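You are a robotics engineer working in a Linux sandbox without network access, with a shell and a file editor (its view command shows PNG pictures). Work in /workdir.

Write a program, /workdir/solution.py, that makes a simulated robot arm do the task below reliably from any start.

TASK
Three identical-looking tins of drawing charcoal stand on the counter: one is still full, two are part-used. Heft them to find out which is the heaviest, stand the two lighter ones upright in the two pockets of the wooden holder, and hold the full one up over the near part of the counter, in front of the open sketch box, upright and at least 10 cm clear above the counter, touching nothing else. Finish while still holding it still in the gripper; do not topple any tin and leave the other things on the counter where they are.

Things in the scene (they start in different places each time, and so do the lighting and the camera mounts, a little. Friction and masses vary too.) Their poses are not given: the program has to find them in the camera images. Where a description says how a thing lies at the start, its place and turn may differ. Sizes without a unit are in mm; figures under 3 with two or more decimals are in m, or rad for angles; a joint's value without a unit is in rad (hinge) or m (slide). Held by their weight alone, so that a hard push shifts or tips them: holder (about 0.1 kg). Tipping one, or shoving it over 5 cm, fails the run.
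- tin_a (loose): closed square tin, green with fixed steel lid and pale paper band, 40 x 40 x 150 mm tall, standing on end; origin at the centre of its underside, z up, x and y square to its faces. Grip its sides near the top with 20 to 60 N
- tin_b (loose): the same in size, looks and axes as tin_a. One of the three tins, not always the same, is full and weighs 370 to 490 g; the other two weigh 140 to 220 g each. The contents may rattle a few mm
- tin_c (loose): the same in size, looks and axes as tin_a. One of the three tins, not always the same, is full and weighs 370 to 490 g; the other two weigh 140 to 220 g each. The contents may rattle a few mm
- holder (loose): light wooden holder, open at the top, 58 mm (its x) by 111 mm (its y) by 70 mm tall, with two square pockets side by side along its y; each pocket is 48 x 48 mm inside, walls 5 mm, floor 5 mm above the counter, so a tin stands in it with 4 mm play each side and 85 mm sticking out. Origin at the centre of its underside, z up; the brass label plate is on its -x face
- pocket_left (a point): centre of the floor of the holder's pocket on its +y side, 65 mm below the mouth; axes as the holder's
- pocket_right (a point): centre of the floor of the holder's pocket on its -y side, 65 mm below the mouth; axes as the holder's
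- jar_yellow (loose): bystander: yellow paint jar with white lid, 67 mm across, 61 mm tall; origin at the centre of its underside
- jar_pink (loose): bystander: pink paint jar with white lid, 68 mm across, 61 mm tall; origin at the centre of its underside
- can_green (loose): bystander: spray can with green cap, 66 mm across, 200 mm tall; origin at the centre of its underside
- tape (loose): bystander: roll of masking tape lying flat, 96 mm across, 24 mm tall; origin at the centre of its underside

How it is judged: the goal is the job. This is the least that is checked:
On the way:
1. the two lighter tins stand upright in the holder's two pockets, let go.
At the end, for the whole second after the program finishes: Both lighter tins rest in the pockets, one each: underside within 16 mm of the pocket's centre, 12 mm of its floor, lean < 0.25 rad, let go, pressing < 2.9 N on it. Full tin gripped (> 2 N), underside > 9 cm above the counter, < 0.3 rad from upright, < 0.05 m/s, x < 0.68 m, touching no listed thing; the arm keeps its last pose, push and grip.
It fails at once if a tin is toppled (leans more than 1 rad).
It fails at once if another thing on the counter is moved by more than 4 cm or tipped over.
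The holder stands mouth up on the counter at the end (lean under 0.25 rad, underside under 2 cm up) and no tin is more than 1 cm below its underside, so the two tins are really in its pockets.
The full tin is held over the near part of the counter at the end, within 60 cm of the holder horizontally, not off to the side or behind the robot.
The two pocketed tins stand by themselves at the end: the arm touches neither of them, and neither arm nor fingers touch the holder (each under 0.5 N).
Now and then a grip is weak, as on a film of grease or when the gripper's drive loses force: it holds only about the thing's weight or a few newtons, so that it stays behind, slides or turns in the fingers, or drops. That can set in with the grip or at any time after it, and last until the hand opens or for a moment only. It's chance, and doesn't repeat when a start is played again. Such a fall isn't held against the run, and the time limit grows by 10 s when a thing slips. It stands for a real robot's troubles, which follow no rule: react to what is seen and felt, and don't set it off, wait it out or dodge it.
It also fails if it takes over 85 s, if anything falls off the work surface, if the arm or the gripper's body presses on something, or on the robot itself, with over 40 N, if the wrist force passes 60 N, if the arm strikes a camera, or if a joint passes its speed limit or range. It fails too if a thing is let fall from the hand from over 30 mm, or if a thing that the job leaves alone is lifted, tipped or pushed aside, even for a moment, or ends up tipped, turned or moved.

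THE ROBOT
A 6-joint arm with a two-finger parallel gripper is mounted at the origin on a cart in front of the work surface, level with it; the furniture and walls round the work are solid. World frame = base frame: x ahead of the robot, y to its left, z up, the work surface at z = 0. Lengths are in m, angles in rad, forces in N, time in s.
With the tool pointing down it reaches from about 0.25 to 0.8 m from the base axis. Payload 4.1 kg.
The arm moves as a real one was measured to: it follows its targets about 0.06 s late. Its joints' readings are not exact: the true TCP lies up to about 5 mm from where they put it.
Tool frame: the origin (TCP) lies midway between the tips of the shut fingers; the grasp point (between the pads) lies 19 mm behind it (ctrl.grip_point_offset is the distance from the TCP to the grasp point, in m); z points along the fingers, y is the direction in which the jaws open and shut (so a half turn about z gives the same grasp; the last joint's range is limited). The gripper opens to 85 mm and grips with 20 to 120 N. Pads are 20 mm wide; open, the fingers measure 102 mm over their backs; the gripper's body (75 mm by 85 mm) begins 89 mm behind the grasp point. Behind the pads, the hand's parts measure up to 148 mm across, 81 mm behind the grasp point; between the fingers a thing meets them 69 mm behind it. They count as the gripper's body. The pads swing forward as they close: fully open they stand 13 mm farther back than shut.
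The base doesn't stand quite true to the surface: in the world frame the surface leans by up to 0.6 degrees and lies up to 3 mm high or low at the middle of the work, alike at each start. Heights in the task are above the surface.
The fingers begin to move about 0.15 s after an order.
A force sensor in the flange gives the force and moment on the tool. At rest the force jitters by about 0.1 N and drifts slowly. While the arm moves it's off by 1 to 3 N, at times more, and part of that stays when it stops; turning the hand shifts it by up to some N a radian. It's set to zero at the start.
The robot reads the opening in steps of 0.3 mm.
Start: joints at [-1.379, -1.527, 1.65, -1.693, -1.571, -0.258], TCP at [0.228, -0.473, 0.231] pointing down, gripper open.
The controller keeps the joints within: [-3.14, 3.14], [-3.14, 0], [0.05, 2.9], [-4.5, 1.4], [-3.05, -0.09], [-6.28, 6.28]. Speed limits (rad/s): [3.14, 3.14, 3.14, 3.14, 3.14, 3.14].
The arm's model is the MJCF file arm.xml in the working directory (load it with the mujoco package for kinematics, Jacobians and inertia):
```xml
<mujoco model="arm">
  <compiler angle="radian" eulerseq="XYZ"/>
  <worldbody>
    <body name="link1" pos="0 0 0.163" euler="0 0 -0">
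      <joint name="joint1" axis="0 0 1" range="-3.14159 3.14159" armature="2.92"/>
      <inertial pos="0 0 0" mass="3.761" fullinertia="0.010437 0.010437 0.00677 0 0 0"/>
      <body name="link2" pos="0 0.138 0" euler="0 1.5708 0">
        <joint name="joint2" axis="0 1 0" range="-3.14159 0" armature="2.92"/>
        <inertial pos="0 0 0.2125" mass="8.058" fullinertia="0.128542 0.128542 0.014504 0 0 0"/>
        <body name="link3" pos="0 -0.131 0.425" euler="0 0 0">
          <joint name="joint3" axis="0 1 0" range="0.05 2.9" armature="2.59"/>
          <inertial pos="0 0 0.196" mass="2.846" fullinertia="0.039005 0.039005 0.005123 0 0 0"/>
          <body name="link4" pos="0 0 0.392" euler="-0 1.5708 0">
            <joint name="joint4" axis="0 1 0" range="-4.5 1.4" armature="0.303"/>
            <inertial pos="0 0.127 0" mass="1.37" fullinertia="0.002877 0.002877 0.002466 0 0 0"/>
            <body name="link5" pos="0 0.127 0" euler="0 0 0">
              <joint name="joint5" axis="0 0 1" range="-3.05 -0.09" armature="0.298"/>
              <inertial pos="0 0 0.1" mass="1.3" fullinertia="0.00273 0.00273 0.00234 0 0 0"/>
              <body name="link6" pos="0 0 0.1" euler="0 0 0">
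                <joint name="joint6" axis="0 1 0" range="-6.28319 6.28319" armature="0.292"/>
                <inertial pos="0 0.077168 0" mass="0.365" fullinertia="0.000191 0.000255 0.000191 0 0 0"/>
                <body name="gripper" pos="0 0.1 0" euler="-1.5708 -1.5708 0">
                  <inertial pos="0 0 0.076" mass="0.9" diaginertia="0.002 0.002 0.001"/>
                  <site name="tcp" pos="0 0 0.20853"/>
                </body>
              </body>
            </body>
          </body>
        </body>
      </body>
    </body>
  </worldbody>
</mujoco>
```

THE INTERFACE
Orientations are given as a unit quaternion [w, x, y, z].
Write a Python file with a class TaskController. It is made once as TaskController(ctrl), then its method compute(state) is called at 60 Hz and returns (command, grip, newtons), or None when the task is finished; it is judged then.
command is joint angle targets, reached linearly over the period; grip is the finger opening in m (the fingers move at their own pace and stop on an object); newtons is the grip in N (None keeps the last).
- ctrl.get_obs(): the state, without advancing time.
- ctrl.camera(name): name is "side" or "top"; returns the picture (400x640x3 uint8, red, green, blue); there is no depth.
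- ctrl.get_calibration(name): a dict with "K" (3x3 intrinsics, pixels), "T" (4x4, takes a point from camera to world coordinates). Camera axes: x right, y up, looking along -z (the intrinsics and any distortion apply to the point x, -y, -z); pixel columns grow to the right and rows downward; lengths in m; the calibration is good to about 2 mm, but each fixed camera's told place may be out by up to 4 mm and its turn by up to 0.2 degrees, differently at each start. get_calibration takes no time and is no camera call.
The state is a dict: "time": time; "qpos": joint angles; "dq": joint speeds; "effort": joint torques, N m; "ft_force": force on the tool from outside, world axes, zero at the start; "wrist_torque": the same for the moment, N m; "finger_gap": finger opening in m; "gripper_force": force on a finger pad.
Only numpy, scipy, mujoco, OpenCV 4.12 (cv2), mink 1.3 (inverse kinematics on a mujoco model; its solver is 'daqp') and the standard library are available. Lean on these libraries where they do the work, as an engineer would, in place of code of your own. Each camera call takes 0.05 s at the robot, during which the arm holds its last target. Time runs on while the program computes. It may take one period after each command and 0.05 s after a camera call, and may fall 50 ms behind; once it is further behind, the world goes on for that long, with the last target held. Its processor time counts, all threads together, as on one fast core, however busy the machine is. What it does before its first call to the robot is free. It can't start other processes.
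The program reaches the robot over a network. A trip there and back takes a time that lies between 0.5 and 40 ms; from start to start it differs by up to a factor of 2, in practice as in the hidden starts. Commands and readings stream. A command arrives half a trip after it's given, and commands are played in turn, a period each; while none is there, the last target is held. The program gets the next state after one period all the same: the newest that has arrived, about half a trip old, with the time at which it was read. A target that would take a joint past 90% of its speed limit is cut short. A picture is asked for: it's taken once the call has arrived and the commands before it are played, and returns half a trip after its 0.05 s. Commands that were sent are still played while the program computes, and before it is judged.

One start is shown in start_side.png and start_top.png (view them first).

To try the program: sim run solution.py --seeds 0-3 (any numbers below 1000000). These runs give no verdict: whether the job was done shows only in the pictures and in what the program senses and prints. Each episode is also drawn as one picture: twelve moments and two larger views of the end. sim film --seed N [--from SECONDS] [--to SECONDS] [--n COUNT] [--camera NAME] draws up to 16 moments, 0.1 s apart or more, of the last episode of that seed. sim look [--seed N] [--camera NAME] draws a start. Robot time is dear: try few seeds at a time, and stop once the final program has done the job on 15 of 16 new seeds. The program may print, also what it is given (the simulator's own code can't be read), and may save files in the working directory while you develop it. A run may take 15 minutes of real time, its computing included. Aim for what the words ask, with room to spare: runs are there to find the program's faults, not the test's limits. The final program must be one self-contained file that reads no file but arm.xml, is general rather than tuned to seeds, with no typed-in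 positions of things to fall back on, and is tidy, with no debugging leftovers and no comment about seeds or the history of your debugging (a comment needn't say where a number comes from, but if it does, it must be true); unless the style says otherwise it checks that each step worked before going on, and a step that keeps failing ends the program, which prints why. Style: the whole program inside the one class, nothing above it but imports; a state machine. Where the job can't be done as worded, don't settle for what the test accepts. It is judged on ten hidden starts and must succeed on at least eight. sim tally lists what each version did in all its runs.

View /workdir/start_side.png

View /workdir/start_top.png

```bash
cd /workdir; ls -la; cat arm.xml; sim --help; sim run --help; sim look --help; nproc; python -V
```

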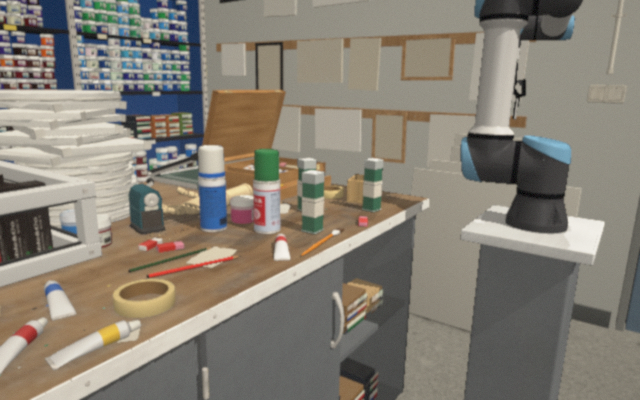

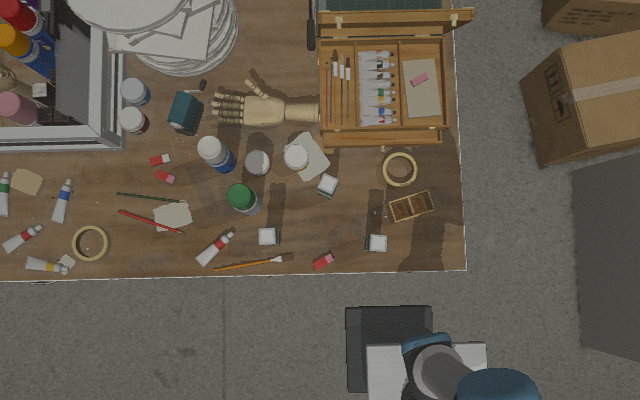

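```text
total 820
drwxr-xr-x  3 agent agent   4096 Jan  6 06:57 .
drwxr-xr-x 23 root  root    4096 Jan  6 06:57 ..
-rw-r--r--  1 agent agent   1909 Jan  1  1970 arm.xml
drwxr-xr-x  2 agent agent   4096 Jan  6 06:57 pics
-rw-r--r--  1 agent agent 391545 Jan  1  1970 start_side.png
-rw-r--r--  1 agent agent 429013 Jan  1  1970 start_top.png
<mujoco model="arm">
  <compiler angle="radian" eulerseq="XYZ"/>
  <worldbody>
    <body name="link1" pos="0 0 0.163" euler="0 0 -0">
      <joint name="joint1" axis="0 0 1" range="-3.14159 3.14159" armature="2.92"/>
      <inertial pos="0 0 0" mass="3.761" fullinertia="0.010437 0.010437 0.00677 0 0 0"/>
      <body name="link2" pos="0 0.138 0" euler="0 1.5708 0">
        <joint name="joint2" axis="0 1 0" range="-3.14159 0" armature="2.92"/>
        <inertial pos="0 0 0.2125" mass="8.058" fullinertia="0.128542 0.128542 0.014504 0 0 0"/>
        <body name="link3" pos="0 -0.131 0.425" euler="0 0 0">
          <joint name="joint3" axis="0 1 0" range="0.05 2.9" armature="2.59"/>
          <inertial pos="0 0 0.196" mass="2.846" fullinertia="0.039005 0.039005 0.005123 0 0 0"/>
          <body name="link4" pos="0 0 0.392" euler="-0 1.5708 0">
            <joint name="joint4" axis="0 1 0" range="-4.5 1.4" armature="0.303"/>
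            <inertial pos="0 0.127 0" mass="1.37" fullinertia="0.002877 0.002877 0.002466 0 0 0"/>
            <body name="link5" pos="0 0.127 0" euler="0 0 0">
              <joint name="joint5" axis="0 0 1" range="-3.05 -0.09" armature="0.298"/>
              <inertial pos="0 0 0.1" mass="1.3" fullinertia="0.00273 0.00273 0.00234 0 0 0"/>
              <body name="link6" pos="0 0 0.1" euler="0 0 0">
                <joint name="joint6" axis="0 1 0" range="-6.28319 6.28319" armature="0.292"/>
                <inertial pos="0 0.077168 0" mass="0.365" fullinertia="0.000191 0.000255 0.000191 0 0 0"/>
                <body name="gripper" pos="0 0.1 0" euler="-1.5708 -1.5708 0">
                  <inertial pos="0 0 0.076" mass="0.9" diaginertia="0.002 0.002 0.001"/>
                  <site name="tcp" pos="0 0 0.20853"/>
                </body>
              </body>
            </body>
          </body>
        </body>
      </body>
    </body>
  </worldbody>
</mujoco>usage: sim [-h] {run,look,film,tally} ...

positional arguments:
  {run,look,film,tally}

options:
  -h, --help            show this help message and exit
usage: sim run [-h] [--seeds SEEDS] [--film] program

positional arguments:
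  program

options:
  -h, --help     show this help message and exit
  --seeds SEEDS
  --film
usage: sim look [-h] [--seed SEED] [--camera CAMERA]

options:
  -h, --help       show this help message and exit
  --seed SEED
  --camera CAMERA
4
Python 3.13.15
```

```bash
cd /workdir; sim film --help; sim look --seed 1; sim look --seed 2 --camera top; ls pics
cat > cap.py <<'E'
import numpy as np, pickle, cv2, os, glob
class TaskController:
    def __init__(s, ctrl):
        s.c=ctrl
    def compute(s, st):
        d={n:(s.c.camera(n), s.c.get_calibration(n)) for n in ('top','side')}
        d['top2']=s.c.camera('top')
        d['st']=st; d['off']=s.c.grip_point_offset
        os.makedirs('data',exist_ok=True)
        k=len(glob.glob('data/*.pkl'))
        import time
        fn='data/%d.pkl'%time.time_ns()
        pickle.dump(d,open(fn,'wb'))
        print(fn, st, d['top'][1], d['side'][1], d['off'], [a for a in dir(s.c) if a[0]!='_'])
        return None
E
time sim run cap.py --seeds 0-1; ls data pics
```

```text
usage: sim film [-h] [--seed SEED] [--from START] [--to STOP] [--n N]
                [--camera CAMERA]

options:
  -h, --help       show this help message and exit
  --seed SEED
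  --from START
  --to STOP
  --n N
  --camera CAMERA
picture: /workdir/pics/look_1.png
picture: /workdir/pics/look_2.png
look_1.png
look_2.png
seed 0: ran (1.5 s)
  peaks (forces smoothed over 0.04 s; joint_speed as a share of its limit): {'wrist_N': 0.02, 'joint_speed': 0.0}
  printed:
    data/1799218684767314832.pkl {'time': 0.0, 'qpos': array([-1.379112, -1.527108,  1.649628, -1.6932  , -1.5708  , -0.258132]), 'dq': array([ 0.00045131, -0.00018297, -0.00188769, -0.00069662, -0.00177437,
           -0.00020494]), 'effort': array([ 4.34770035e-02, -2.48304968e+01, -2.29537739e+01, -2.51750657e+00,
            5.30172790e-03,  3.64438605e-03]), 'ft_force': array([0., 0., 0.]), 'wrist_torque': array([-4.65363756e-05, -6.54781672e-04,  3.96084243e-04]), 'gripper_force': 0.0, 'finger_gap': 0.085273} {'K': array([[494.69300878,   0.        , 319.24341107],
           [  0.        , 494.69300878, 198.45223998],
           [  0.        ,   0.        ,   1.        ]]), 'T': array([[ 4.08843974e-03,  9.95012827e-01, -9.96632245e-02,
             4.22558619e-01],
           [-9.99991385e-01,  3.99654763e-03, -1.12166111e-03,
             2.74423880e-01],
           [-7.17758371e-04,  9.96669518e-02,  9.95020595e-01,
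             1.34553797e+00],
           [ 0.00000000e+00,  0.00000000e+00,  0.00000000e+00,
             1.00000000e+00]])} {'K': array([[470.64164037,   0.        , 314.74825226],
           [  0.        , 470.64164037, 200.1184557 ],
           [  0.        ,   0.        ,   1.        ]]), 'T': array([[-0.83148919,  0.1120847 , -0.54411648, -0.20549646],
           [-0.5553555 , -0.19300783,  0.80890559,  1.34793379],
           [-0.0143528 ,  0.97477433,  0.22273078,  0.34081884],
           [ 0.        ,  0.        ,  0.        ,  1.        ]])} 0.0188 ['IKError', 'camera', 'get_calibration', 'get_obs', 'grip_point_offset']
seed 1: ran (1.51 s)
  peaks (forces smoothed over 0.04 s; joint_speed as a share of its limit): {'wrist_N': 0.02, 'joint_speed': 0.0}
  printed:
    data/1799218683946861921.pkl {'time': 0.0, 'qpos': array([-1.3791  , -1.527096,  1.649604, -1.693212, -1.5708  , -0.258096]), 'dq': array([-0.00063338,  0.00058166, -0.00165635, -0.00010909,  0.00124399,
            0.00116369]), 'effort': array([ 4.54826764e-02, -2.48426251e+01, -2.29491963e+01, -2.51613302e+00,
            1.55221904e-02,  8.55773603e-03]), 'ft_force': array([0., 0., 0.]), 'wrist_torque': array([0.00758929, 0.00505924, 0.00285973]), 'gripper_force': 0.0, 'finger_gap': 0.085273} {'K': array([[494.69300878,   0.        , 319.24341107],
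           [  0.        , 494.69300878, 198.45223998],
           [  0.        ,   0.        ,   1.        ]]), 'T': array([[-0.01931426,  0.99699992, -0.07495407,  0.42479595],
           [-0.99980628, -0.01897554,  0.00522872,  0.26298607],
           [ 0.00379074,  0.07504054,  0.99717328,  1.34260221],
           [ 0.        ,  0.        ,  0.        ,  1.        ]])} {'K': array([[470.64164037,   0.        , 314.74825226],
           [  0.        , 470.64164037, 200.1184557 ],
           [  0.        ,   0.        ,   1.        ]]), 'T': array([[-0.84061126,  0.12804019, -0.52628739, -0.18787205],
           [-0.54160189, -0.21006227,  0.81396636,  1.35307234],
           [-0.00633271,  0.96926753,  0.24592752,  0.36371976],
           [ 0.        ,  0.        ,  0.        ,  1.        ]])} 0.0188 ['IKError', 'camera', 'get_calibration', 'get_obs', 'grip_point_offset']
2 run
data:
1799218683946861921.pkl
1799218684767314832.pkl

pics:
look_1.png
look_2.png

real	0m5.807s
user	0m0.037s
sys	0m0.005s
```

```bash
cd /workdir; python -c "
import cv2
for f in ['look_1','look_2']: print(cv2.imread('pics/%s.png'%f).shape)
"; sim run cap.py --seeds 2-23 > caplog.txt; ls data | wc -l; sim tally
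```

View /workdir/pics/look_1.png

```text
(400, 640, 3)
(400, 640, 3)
24
version 1, cap.py: 24 runs, on seeds 0-23; peak wrist force 0 N, highest fall 0 mm, largest shift of a thing to be left alone 0 mm
The program as it stands hasn't run.
```

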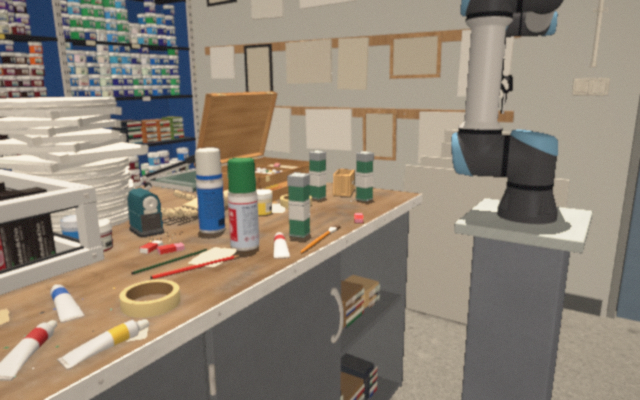

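```bash
cd /workdir; cat > tile.py <<'E'
import pickle,glob,cv2,numpy as np,re
fs=sorted(glob.glob('data/*.pkl'))
D=[pickle.load(open(f,'rb')) for f in fs]
def proj(c,P):
    q=(np.asarray(P)-c['T'][:3,3])@c['T'][:3,:3]; q=q*[1,-1,-1]
    u=q@c['K'].T; return u[...,:2]/u[...,2:]
for cam,ctr,w,h in (('top',(0.57,0.2,0.05),130,80),('side',(0.55,0.2,0.08),100,62)):
  for b in range(2):
    ims=[]
    for d in D[b*12:b*12+12]:
        im,c=d[cam]; u=proj(c,ctr).astype(int)
        t=im[u[1]-h:u[1]+h,u[0]-w:u[0]+w]
        ims.append(cv2.resize(t,(624,384),interpolation=cv2.INTER_CUBIC))
    cv2.imwrite(f'pics/tile_{cam}{b}.png',np.vstack([np.hstack(ims[i*3:i*3+3]) for i in range(4)])[...,::-1])
for d in D: print(d['top'][1]['T'][:3,3].round(3),d['side'][1]['T'][:3,3].round(3), (d['top'][0].astype(float)-d['top2']).std().round(2))
E
python tile.py
```

View /workdir/pics/tile_top0.png

View /workdir/pics/tile_side0.png

View /workdir/pics/tile_top1.png

```text
[0.425 0.263 1.343] [-0.188  1.353  0.364] 3.46
[0.423 0.274 1.346] [-0.205  1.348  0.341] 3.3
[0.409 0.256 1.369] [-0.183  1.347  0.358] 3.36
[0.425 0.256 1.365] [-0.206  1.343  0.355] 3.39
[0.427 0.261 1.34 ] [-0.199  1.355  0.364] 3.43
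[0.4   0.262 1.37 ] [-0.176  1.343  0.348] 3.63
[0.409 0.243 1.369] [-0.202  1.341  0.363] 3.62
[0.427 0.273 1.339] [-0.203  1.328  0.334] 3.77
[0.399 0.269 1.36 ] [-0.176  1.357  0.356] 3.43
[0.397 0.256 1.366] [-0.186  1.328  0.348] 3.47
[0.413 0.259 1.373] [-0.191  1.366  0.339] 3.21
[0.402 0.261 1.34 ] [-0.201  1.345  0.344] 3.45
[0.406 0.254 1.372] [-0.182  1.335  0.359] 3.48
[0.424 0.247 1.347] [-0.178  1.33   0.343] 3.25
[0.4   0.256 1.34 ] [-0.172  1.362  0.345] 3.35
[0.403 0.247 1.338] [-0.173  1.33   0.358] 3.38
[0.399 0.257 1.37 ] [-0.172  1.34   0.357] 3.47
[0.422 0.269 1.338] [-0.194  1.328  0.358] 3.62
[0.394 0.25  1.367] [-0.2    1.345  0.374] 3.48
[0.405 0.252 1.369] [-0.198  1.362  0.344] 3.51
[0.423 0.251 1.374] [-0.186  1.361  0.332] 3.52
[0.43  0.269 1.364] [-0.187  1.333  0.372] 3.46
[0.428 0.255 1.375] [-0.199  1.33   0.348] 3.39
[0.408 0.264 1.369] [-0.192  1.347  0.35 ] 3.56
```

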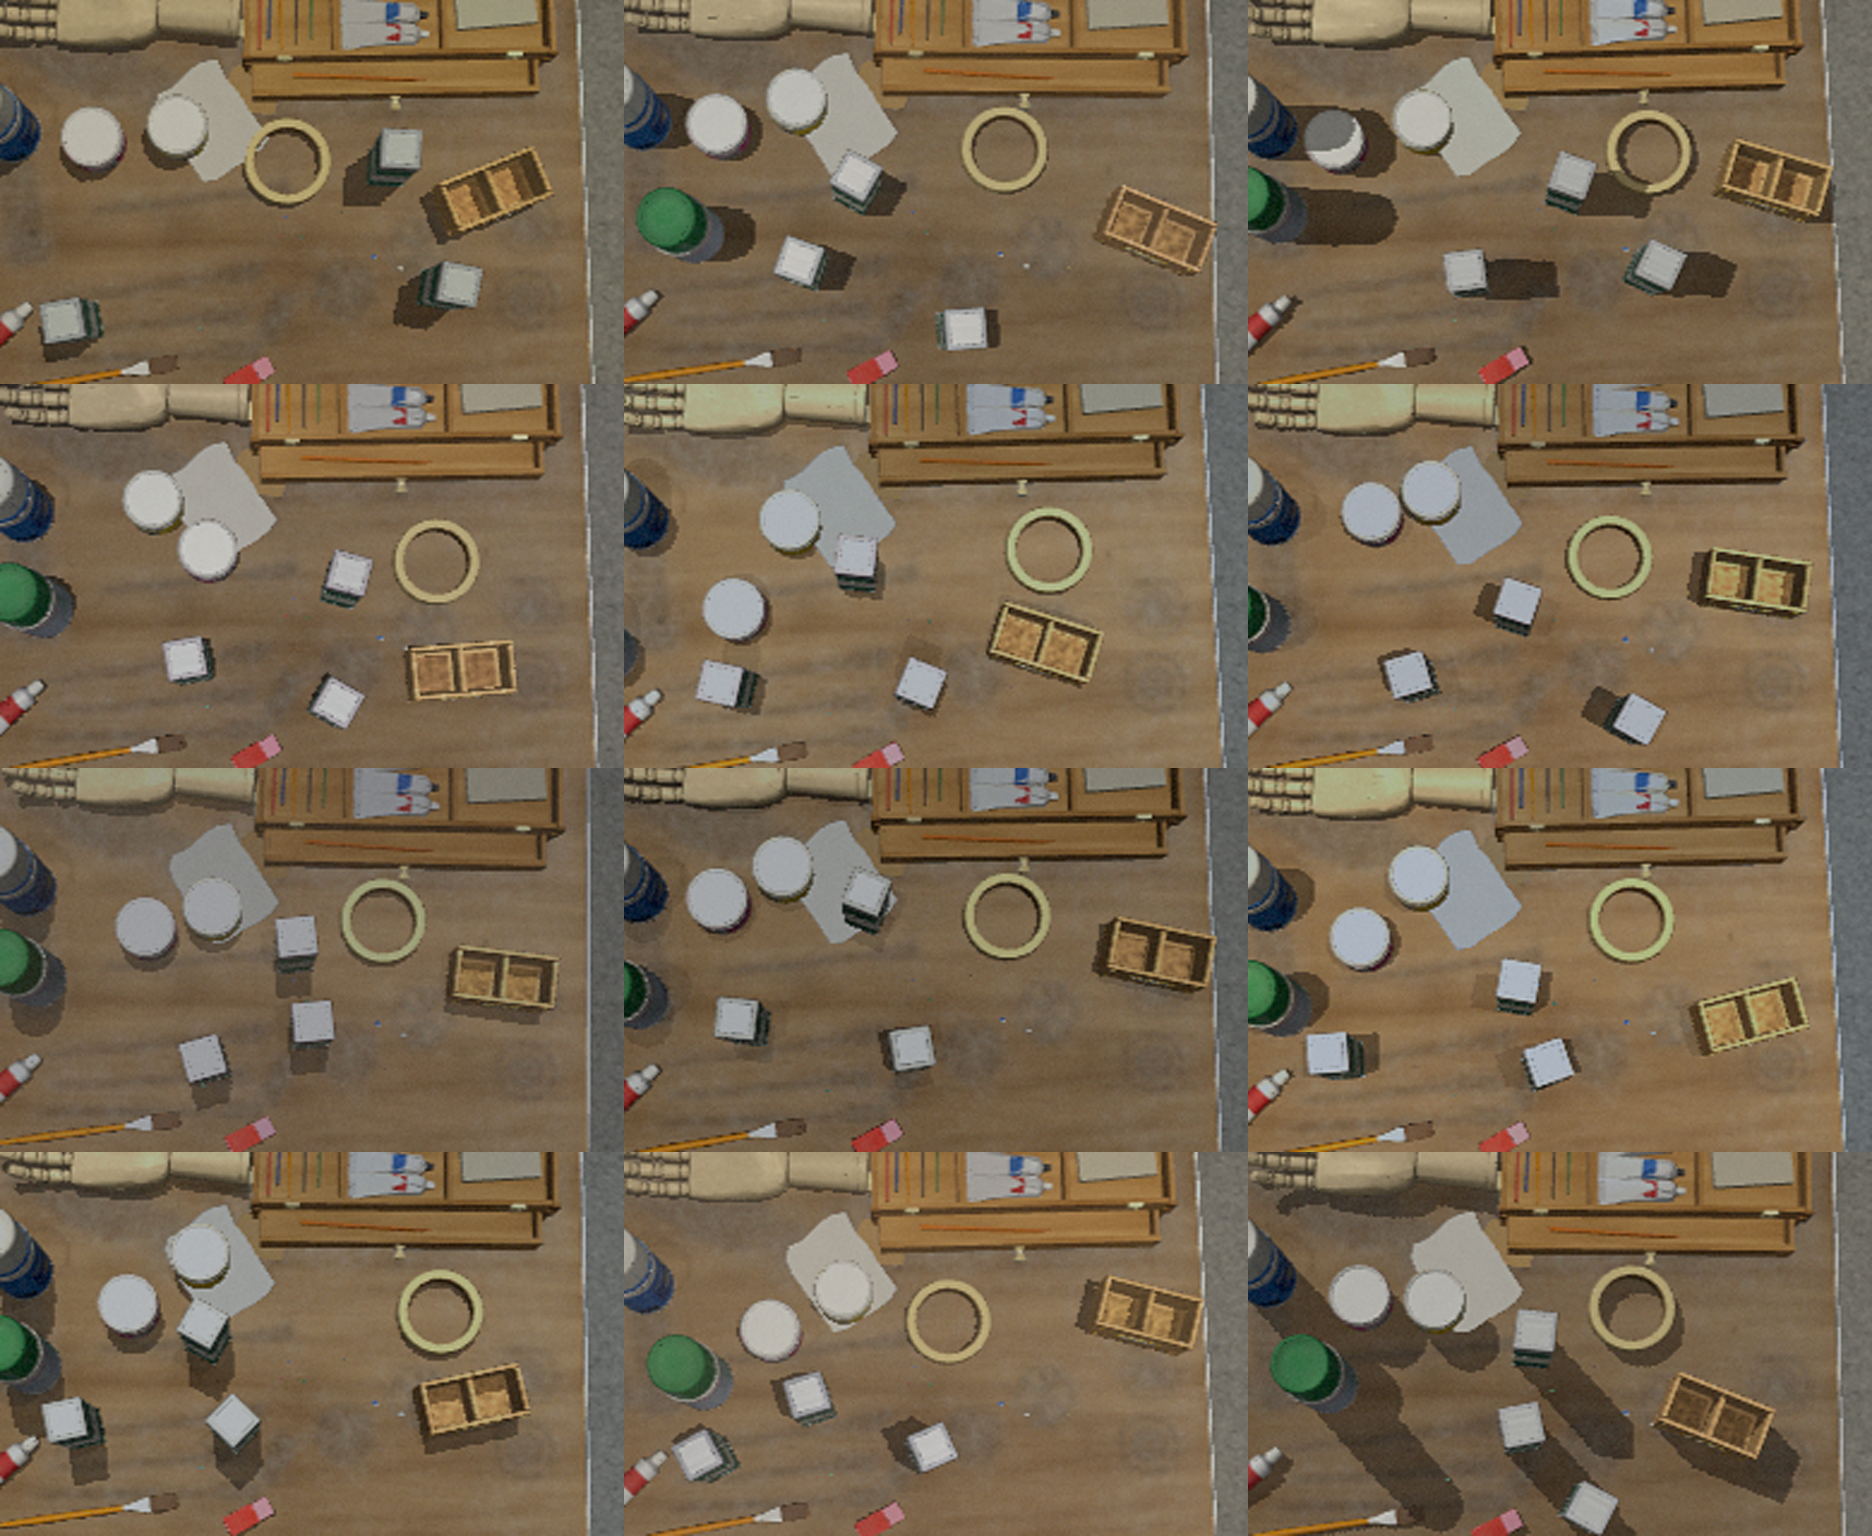

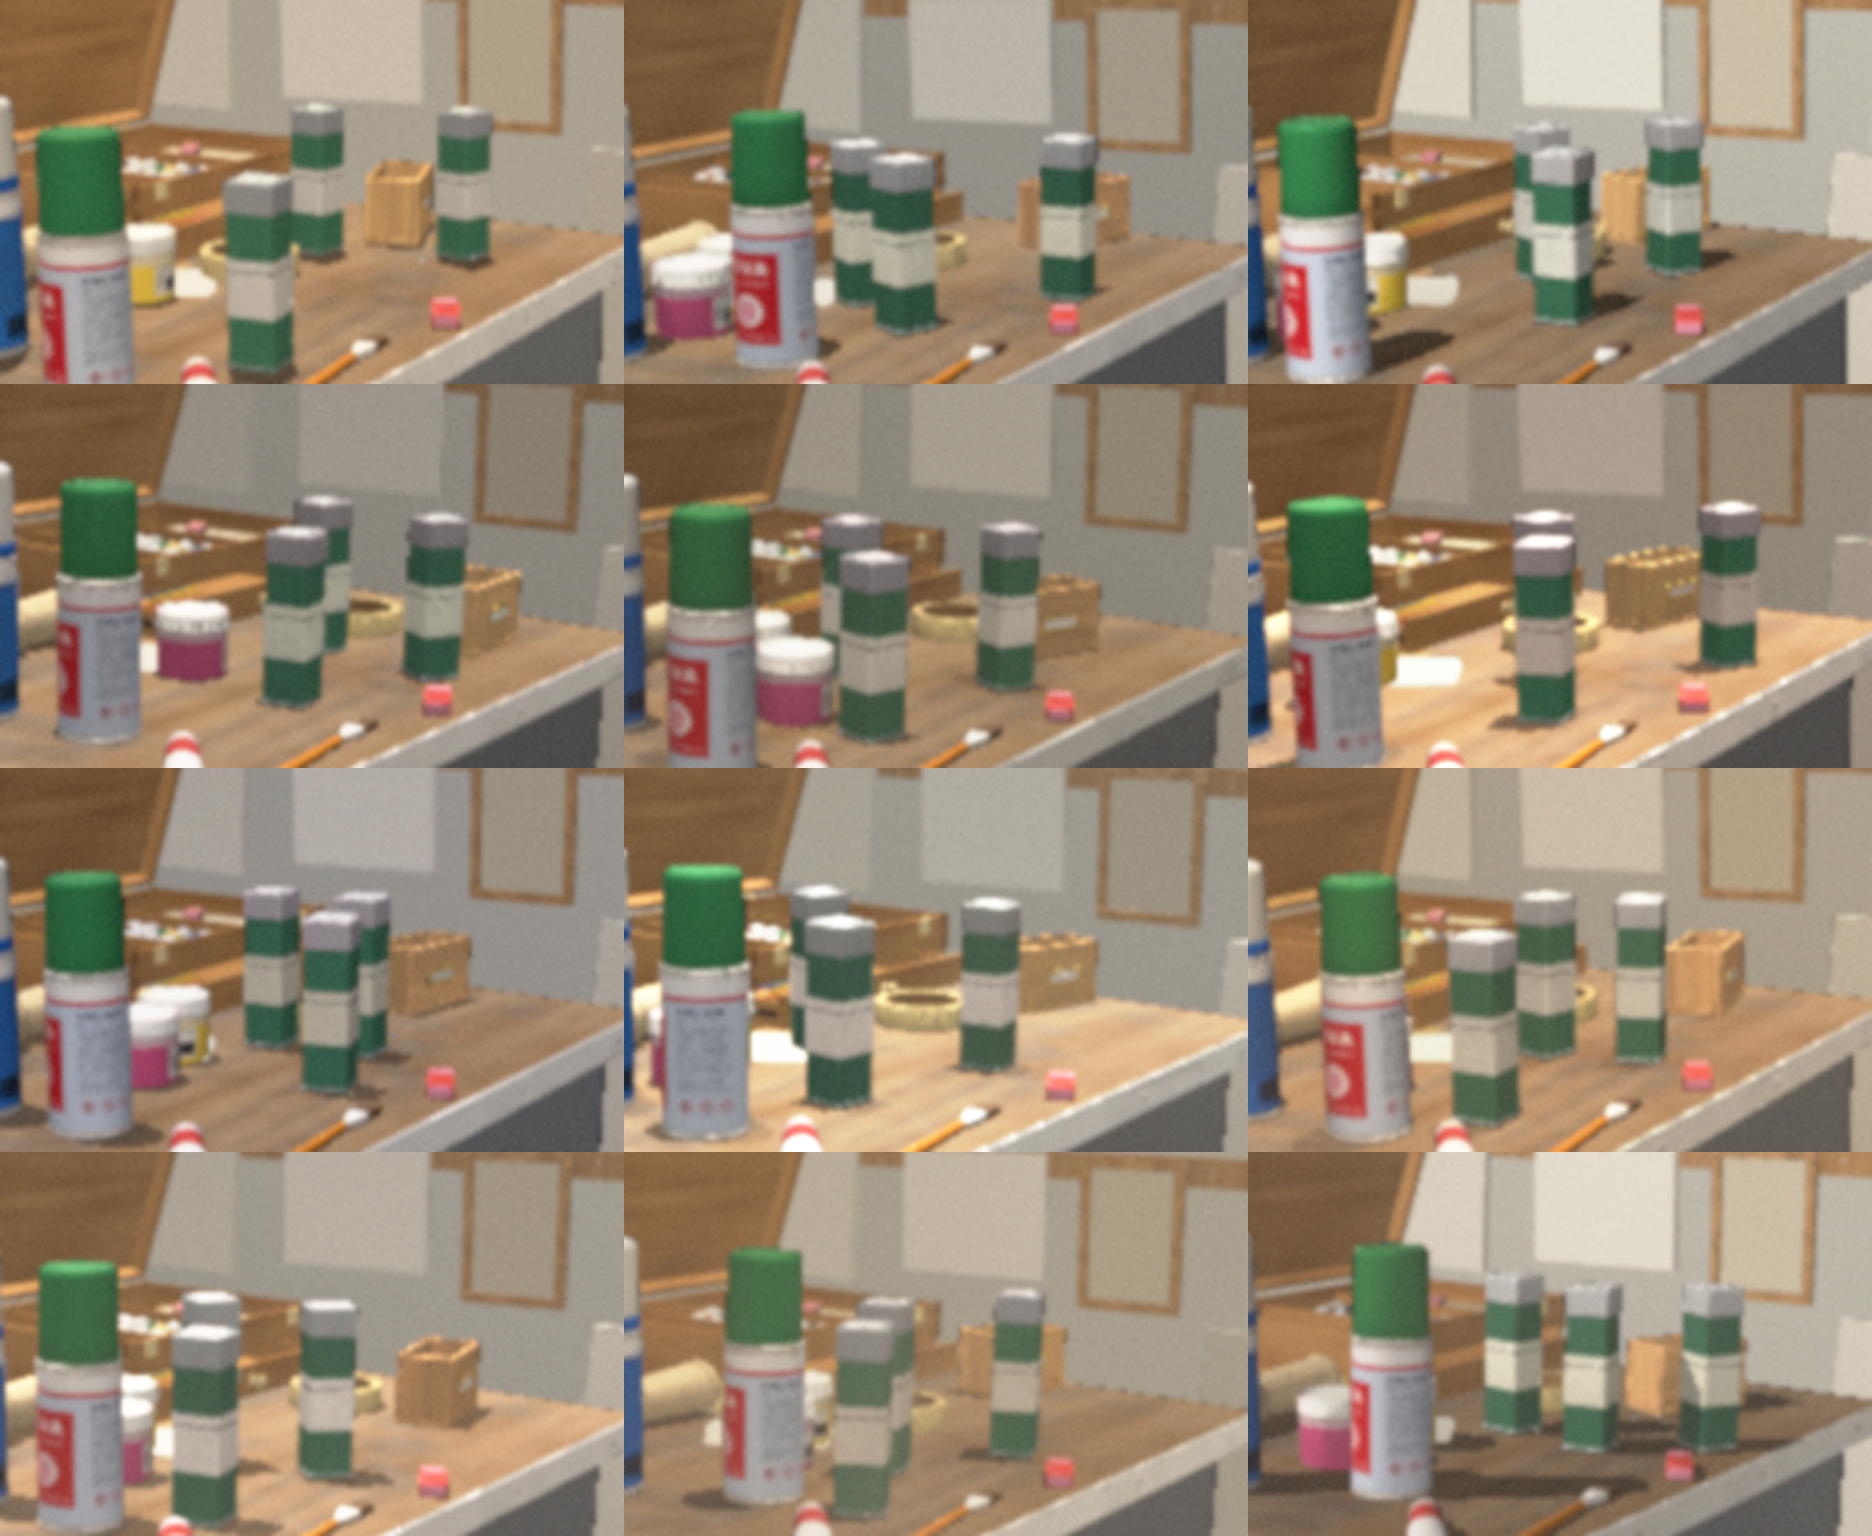

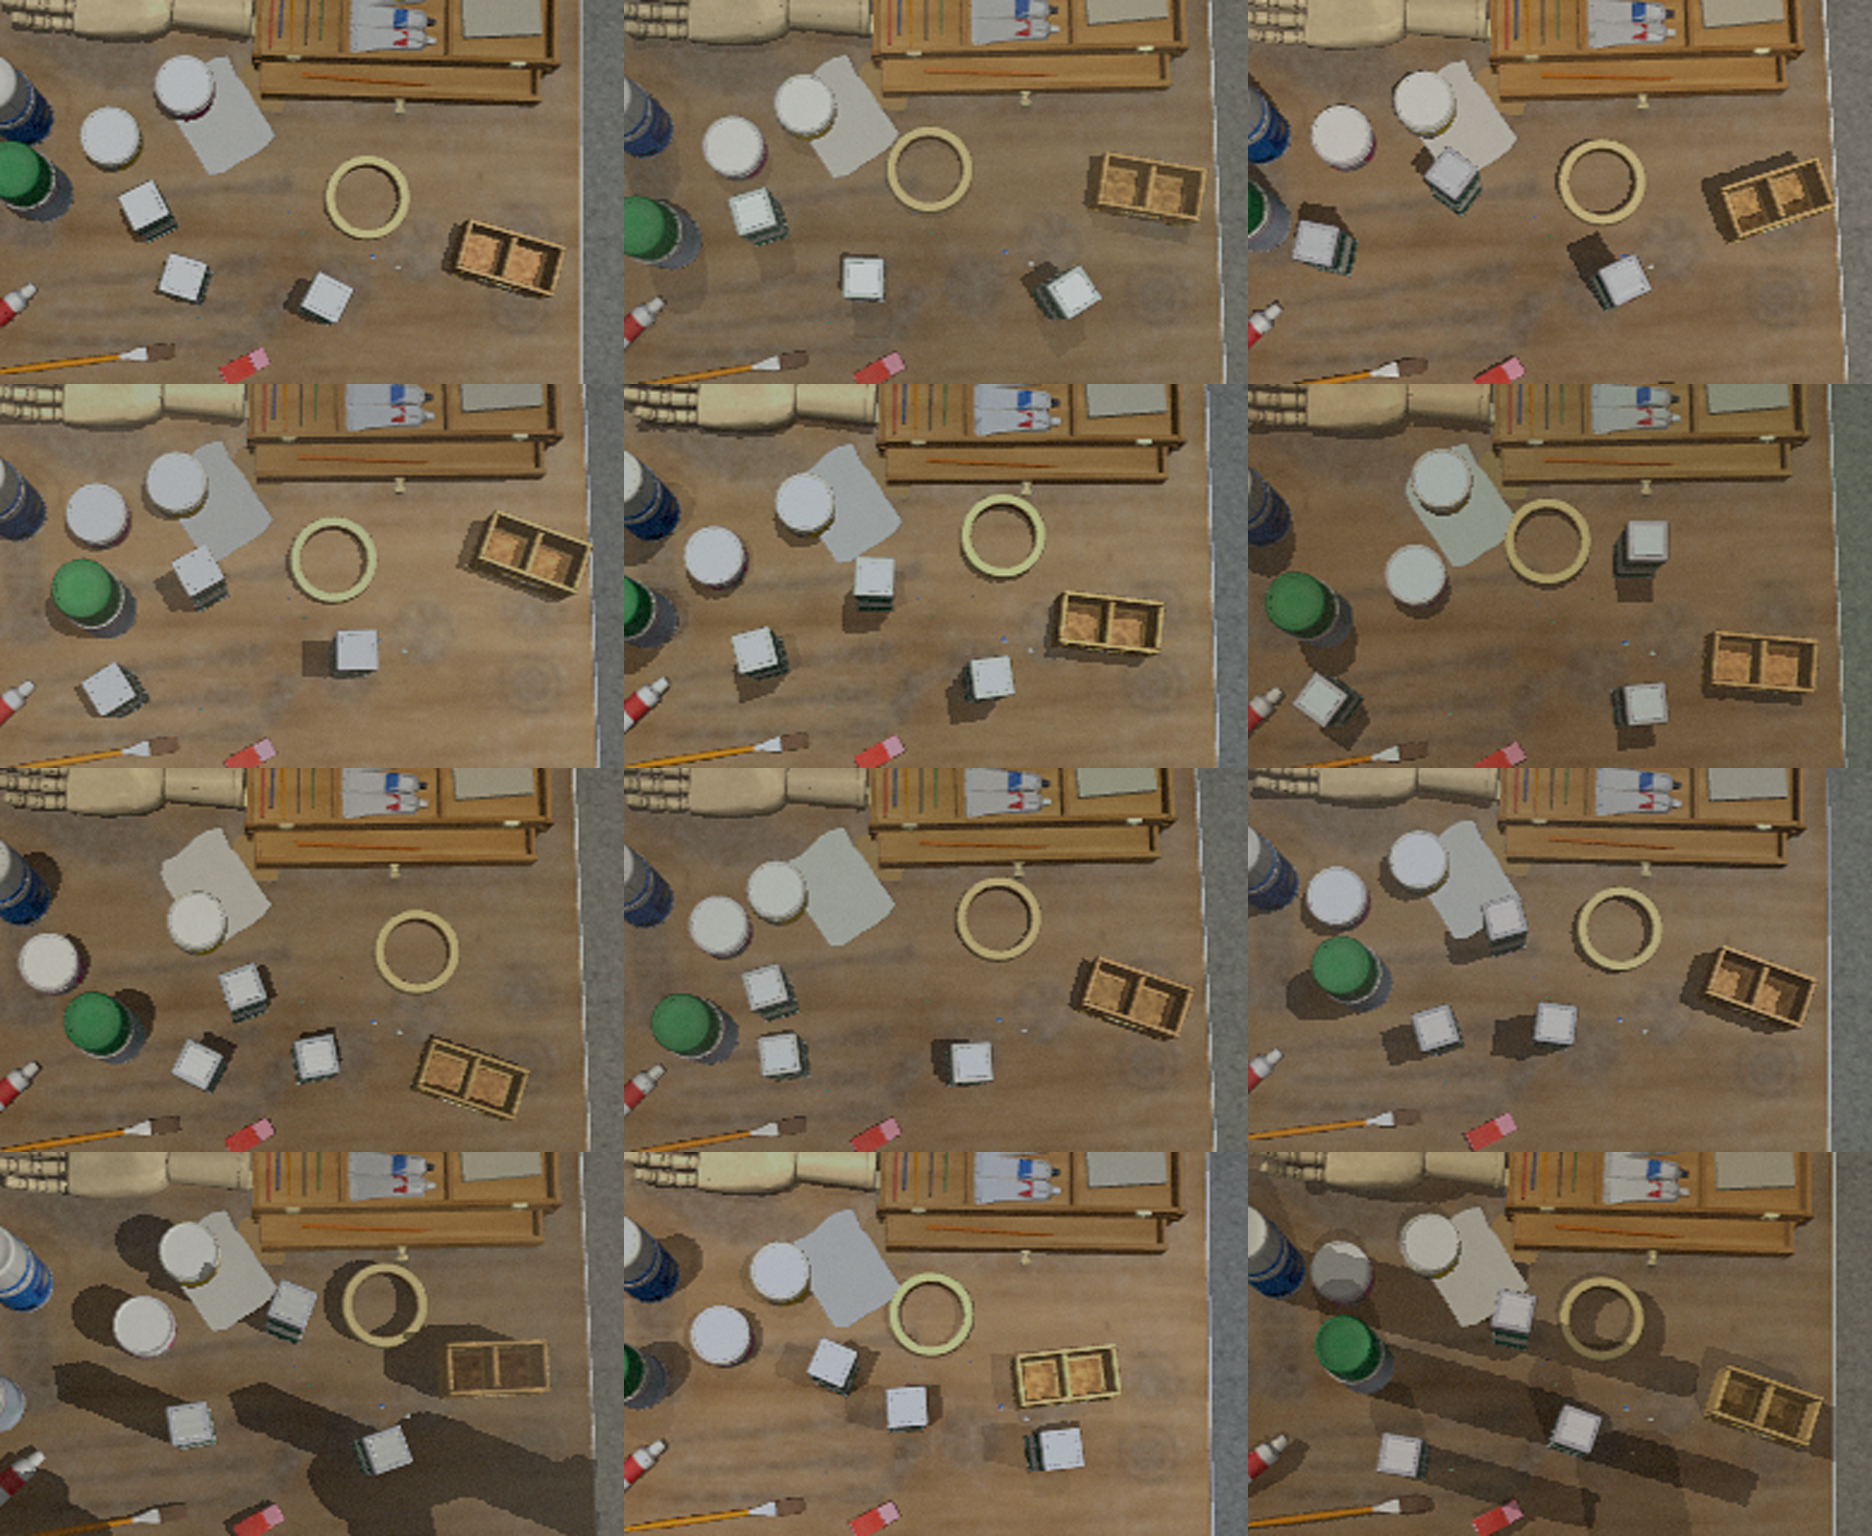

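```bash
cd /workdir; cat > zoom.py <<'E'
import pickle,glob,cv2,numpy as np
fs=sorted(glob.glob('data/*.pkl'))
D=[pickle.load(open(f,'rb')) for f in fs]
def proj(c,P):
    q=(np.asarray(P)-c['T'][:3,3])@c['T'][:3,:3]; q=q*[1,-1,-1]
    u=q@c['K'].T; return u[...,:2]/u[...,2:]
ims=[]
for i in (7,20,21,9):
    im,c=D[i]['top']; u=proj(c,(0.58,0.14,0.05)).astype(int)
    t=im[u[1]-50:u[1]+50,u[0]-80:u[0]+100]
    ims.append(cv2.resize(t,None,fx=5.5,fy=5.5,interpolation=cv2.INTER_NEAREST))
cv2.imwrite('pics/z.png',np.clip(np.vstack([np.hstack(ims[:2]),np.hstack(ims[2:])])[...,::-1]*1.4,0,255))
# ortho view with grid
im,c=D[0]['top']
x,y=np.meshgrid(np.arange(1.05,0.3,-0.001),np.arange(0.8,-0.3,-0.001),indexing='ij')
u=proj(c,np.dstack([x,y,0*x])).astype(np.float32)
o=cv2.remap(im,u[...,0],u[...,1],cv2.INTER_CUBIC).copy()
for X in np.arange(.4,1.05,.1): cv2.line(o,(0,int((1.05-X)*1000)),(1100,int((1.05-X)*1000)),(255,255,0)); cv2.putText(o,'%.1f'%X,(0,int((1.05-X)*1000)),0,.5,(255,255,0))
for Y in np.arange(-.2,.8,.1): cv2.line(o,(int((.8-Y)*1000),0),(int((.8-Y)*1000),750),(255,255,0)); cv2.putText(o,'%.1f'%Y,(int((.8-Y)*1000),740),0,.5,(255,255,0))
cv2.imwrite('pics/o.png',o[...,::-1])
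E
python zoom.py
```

View /workdir/pics/z.png

View /workdir/pics/o.png

```text
[ WARN:0@0.151] global loadsave.cpp:1063 imwrite_ Unsupported depth image for selected encoder is fallbacked to CV_8U.
```

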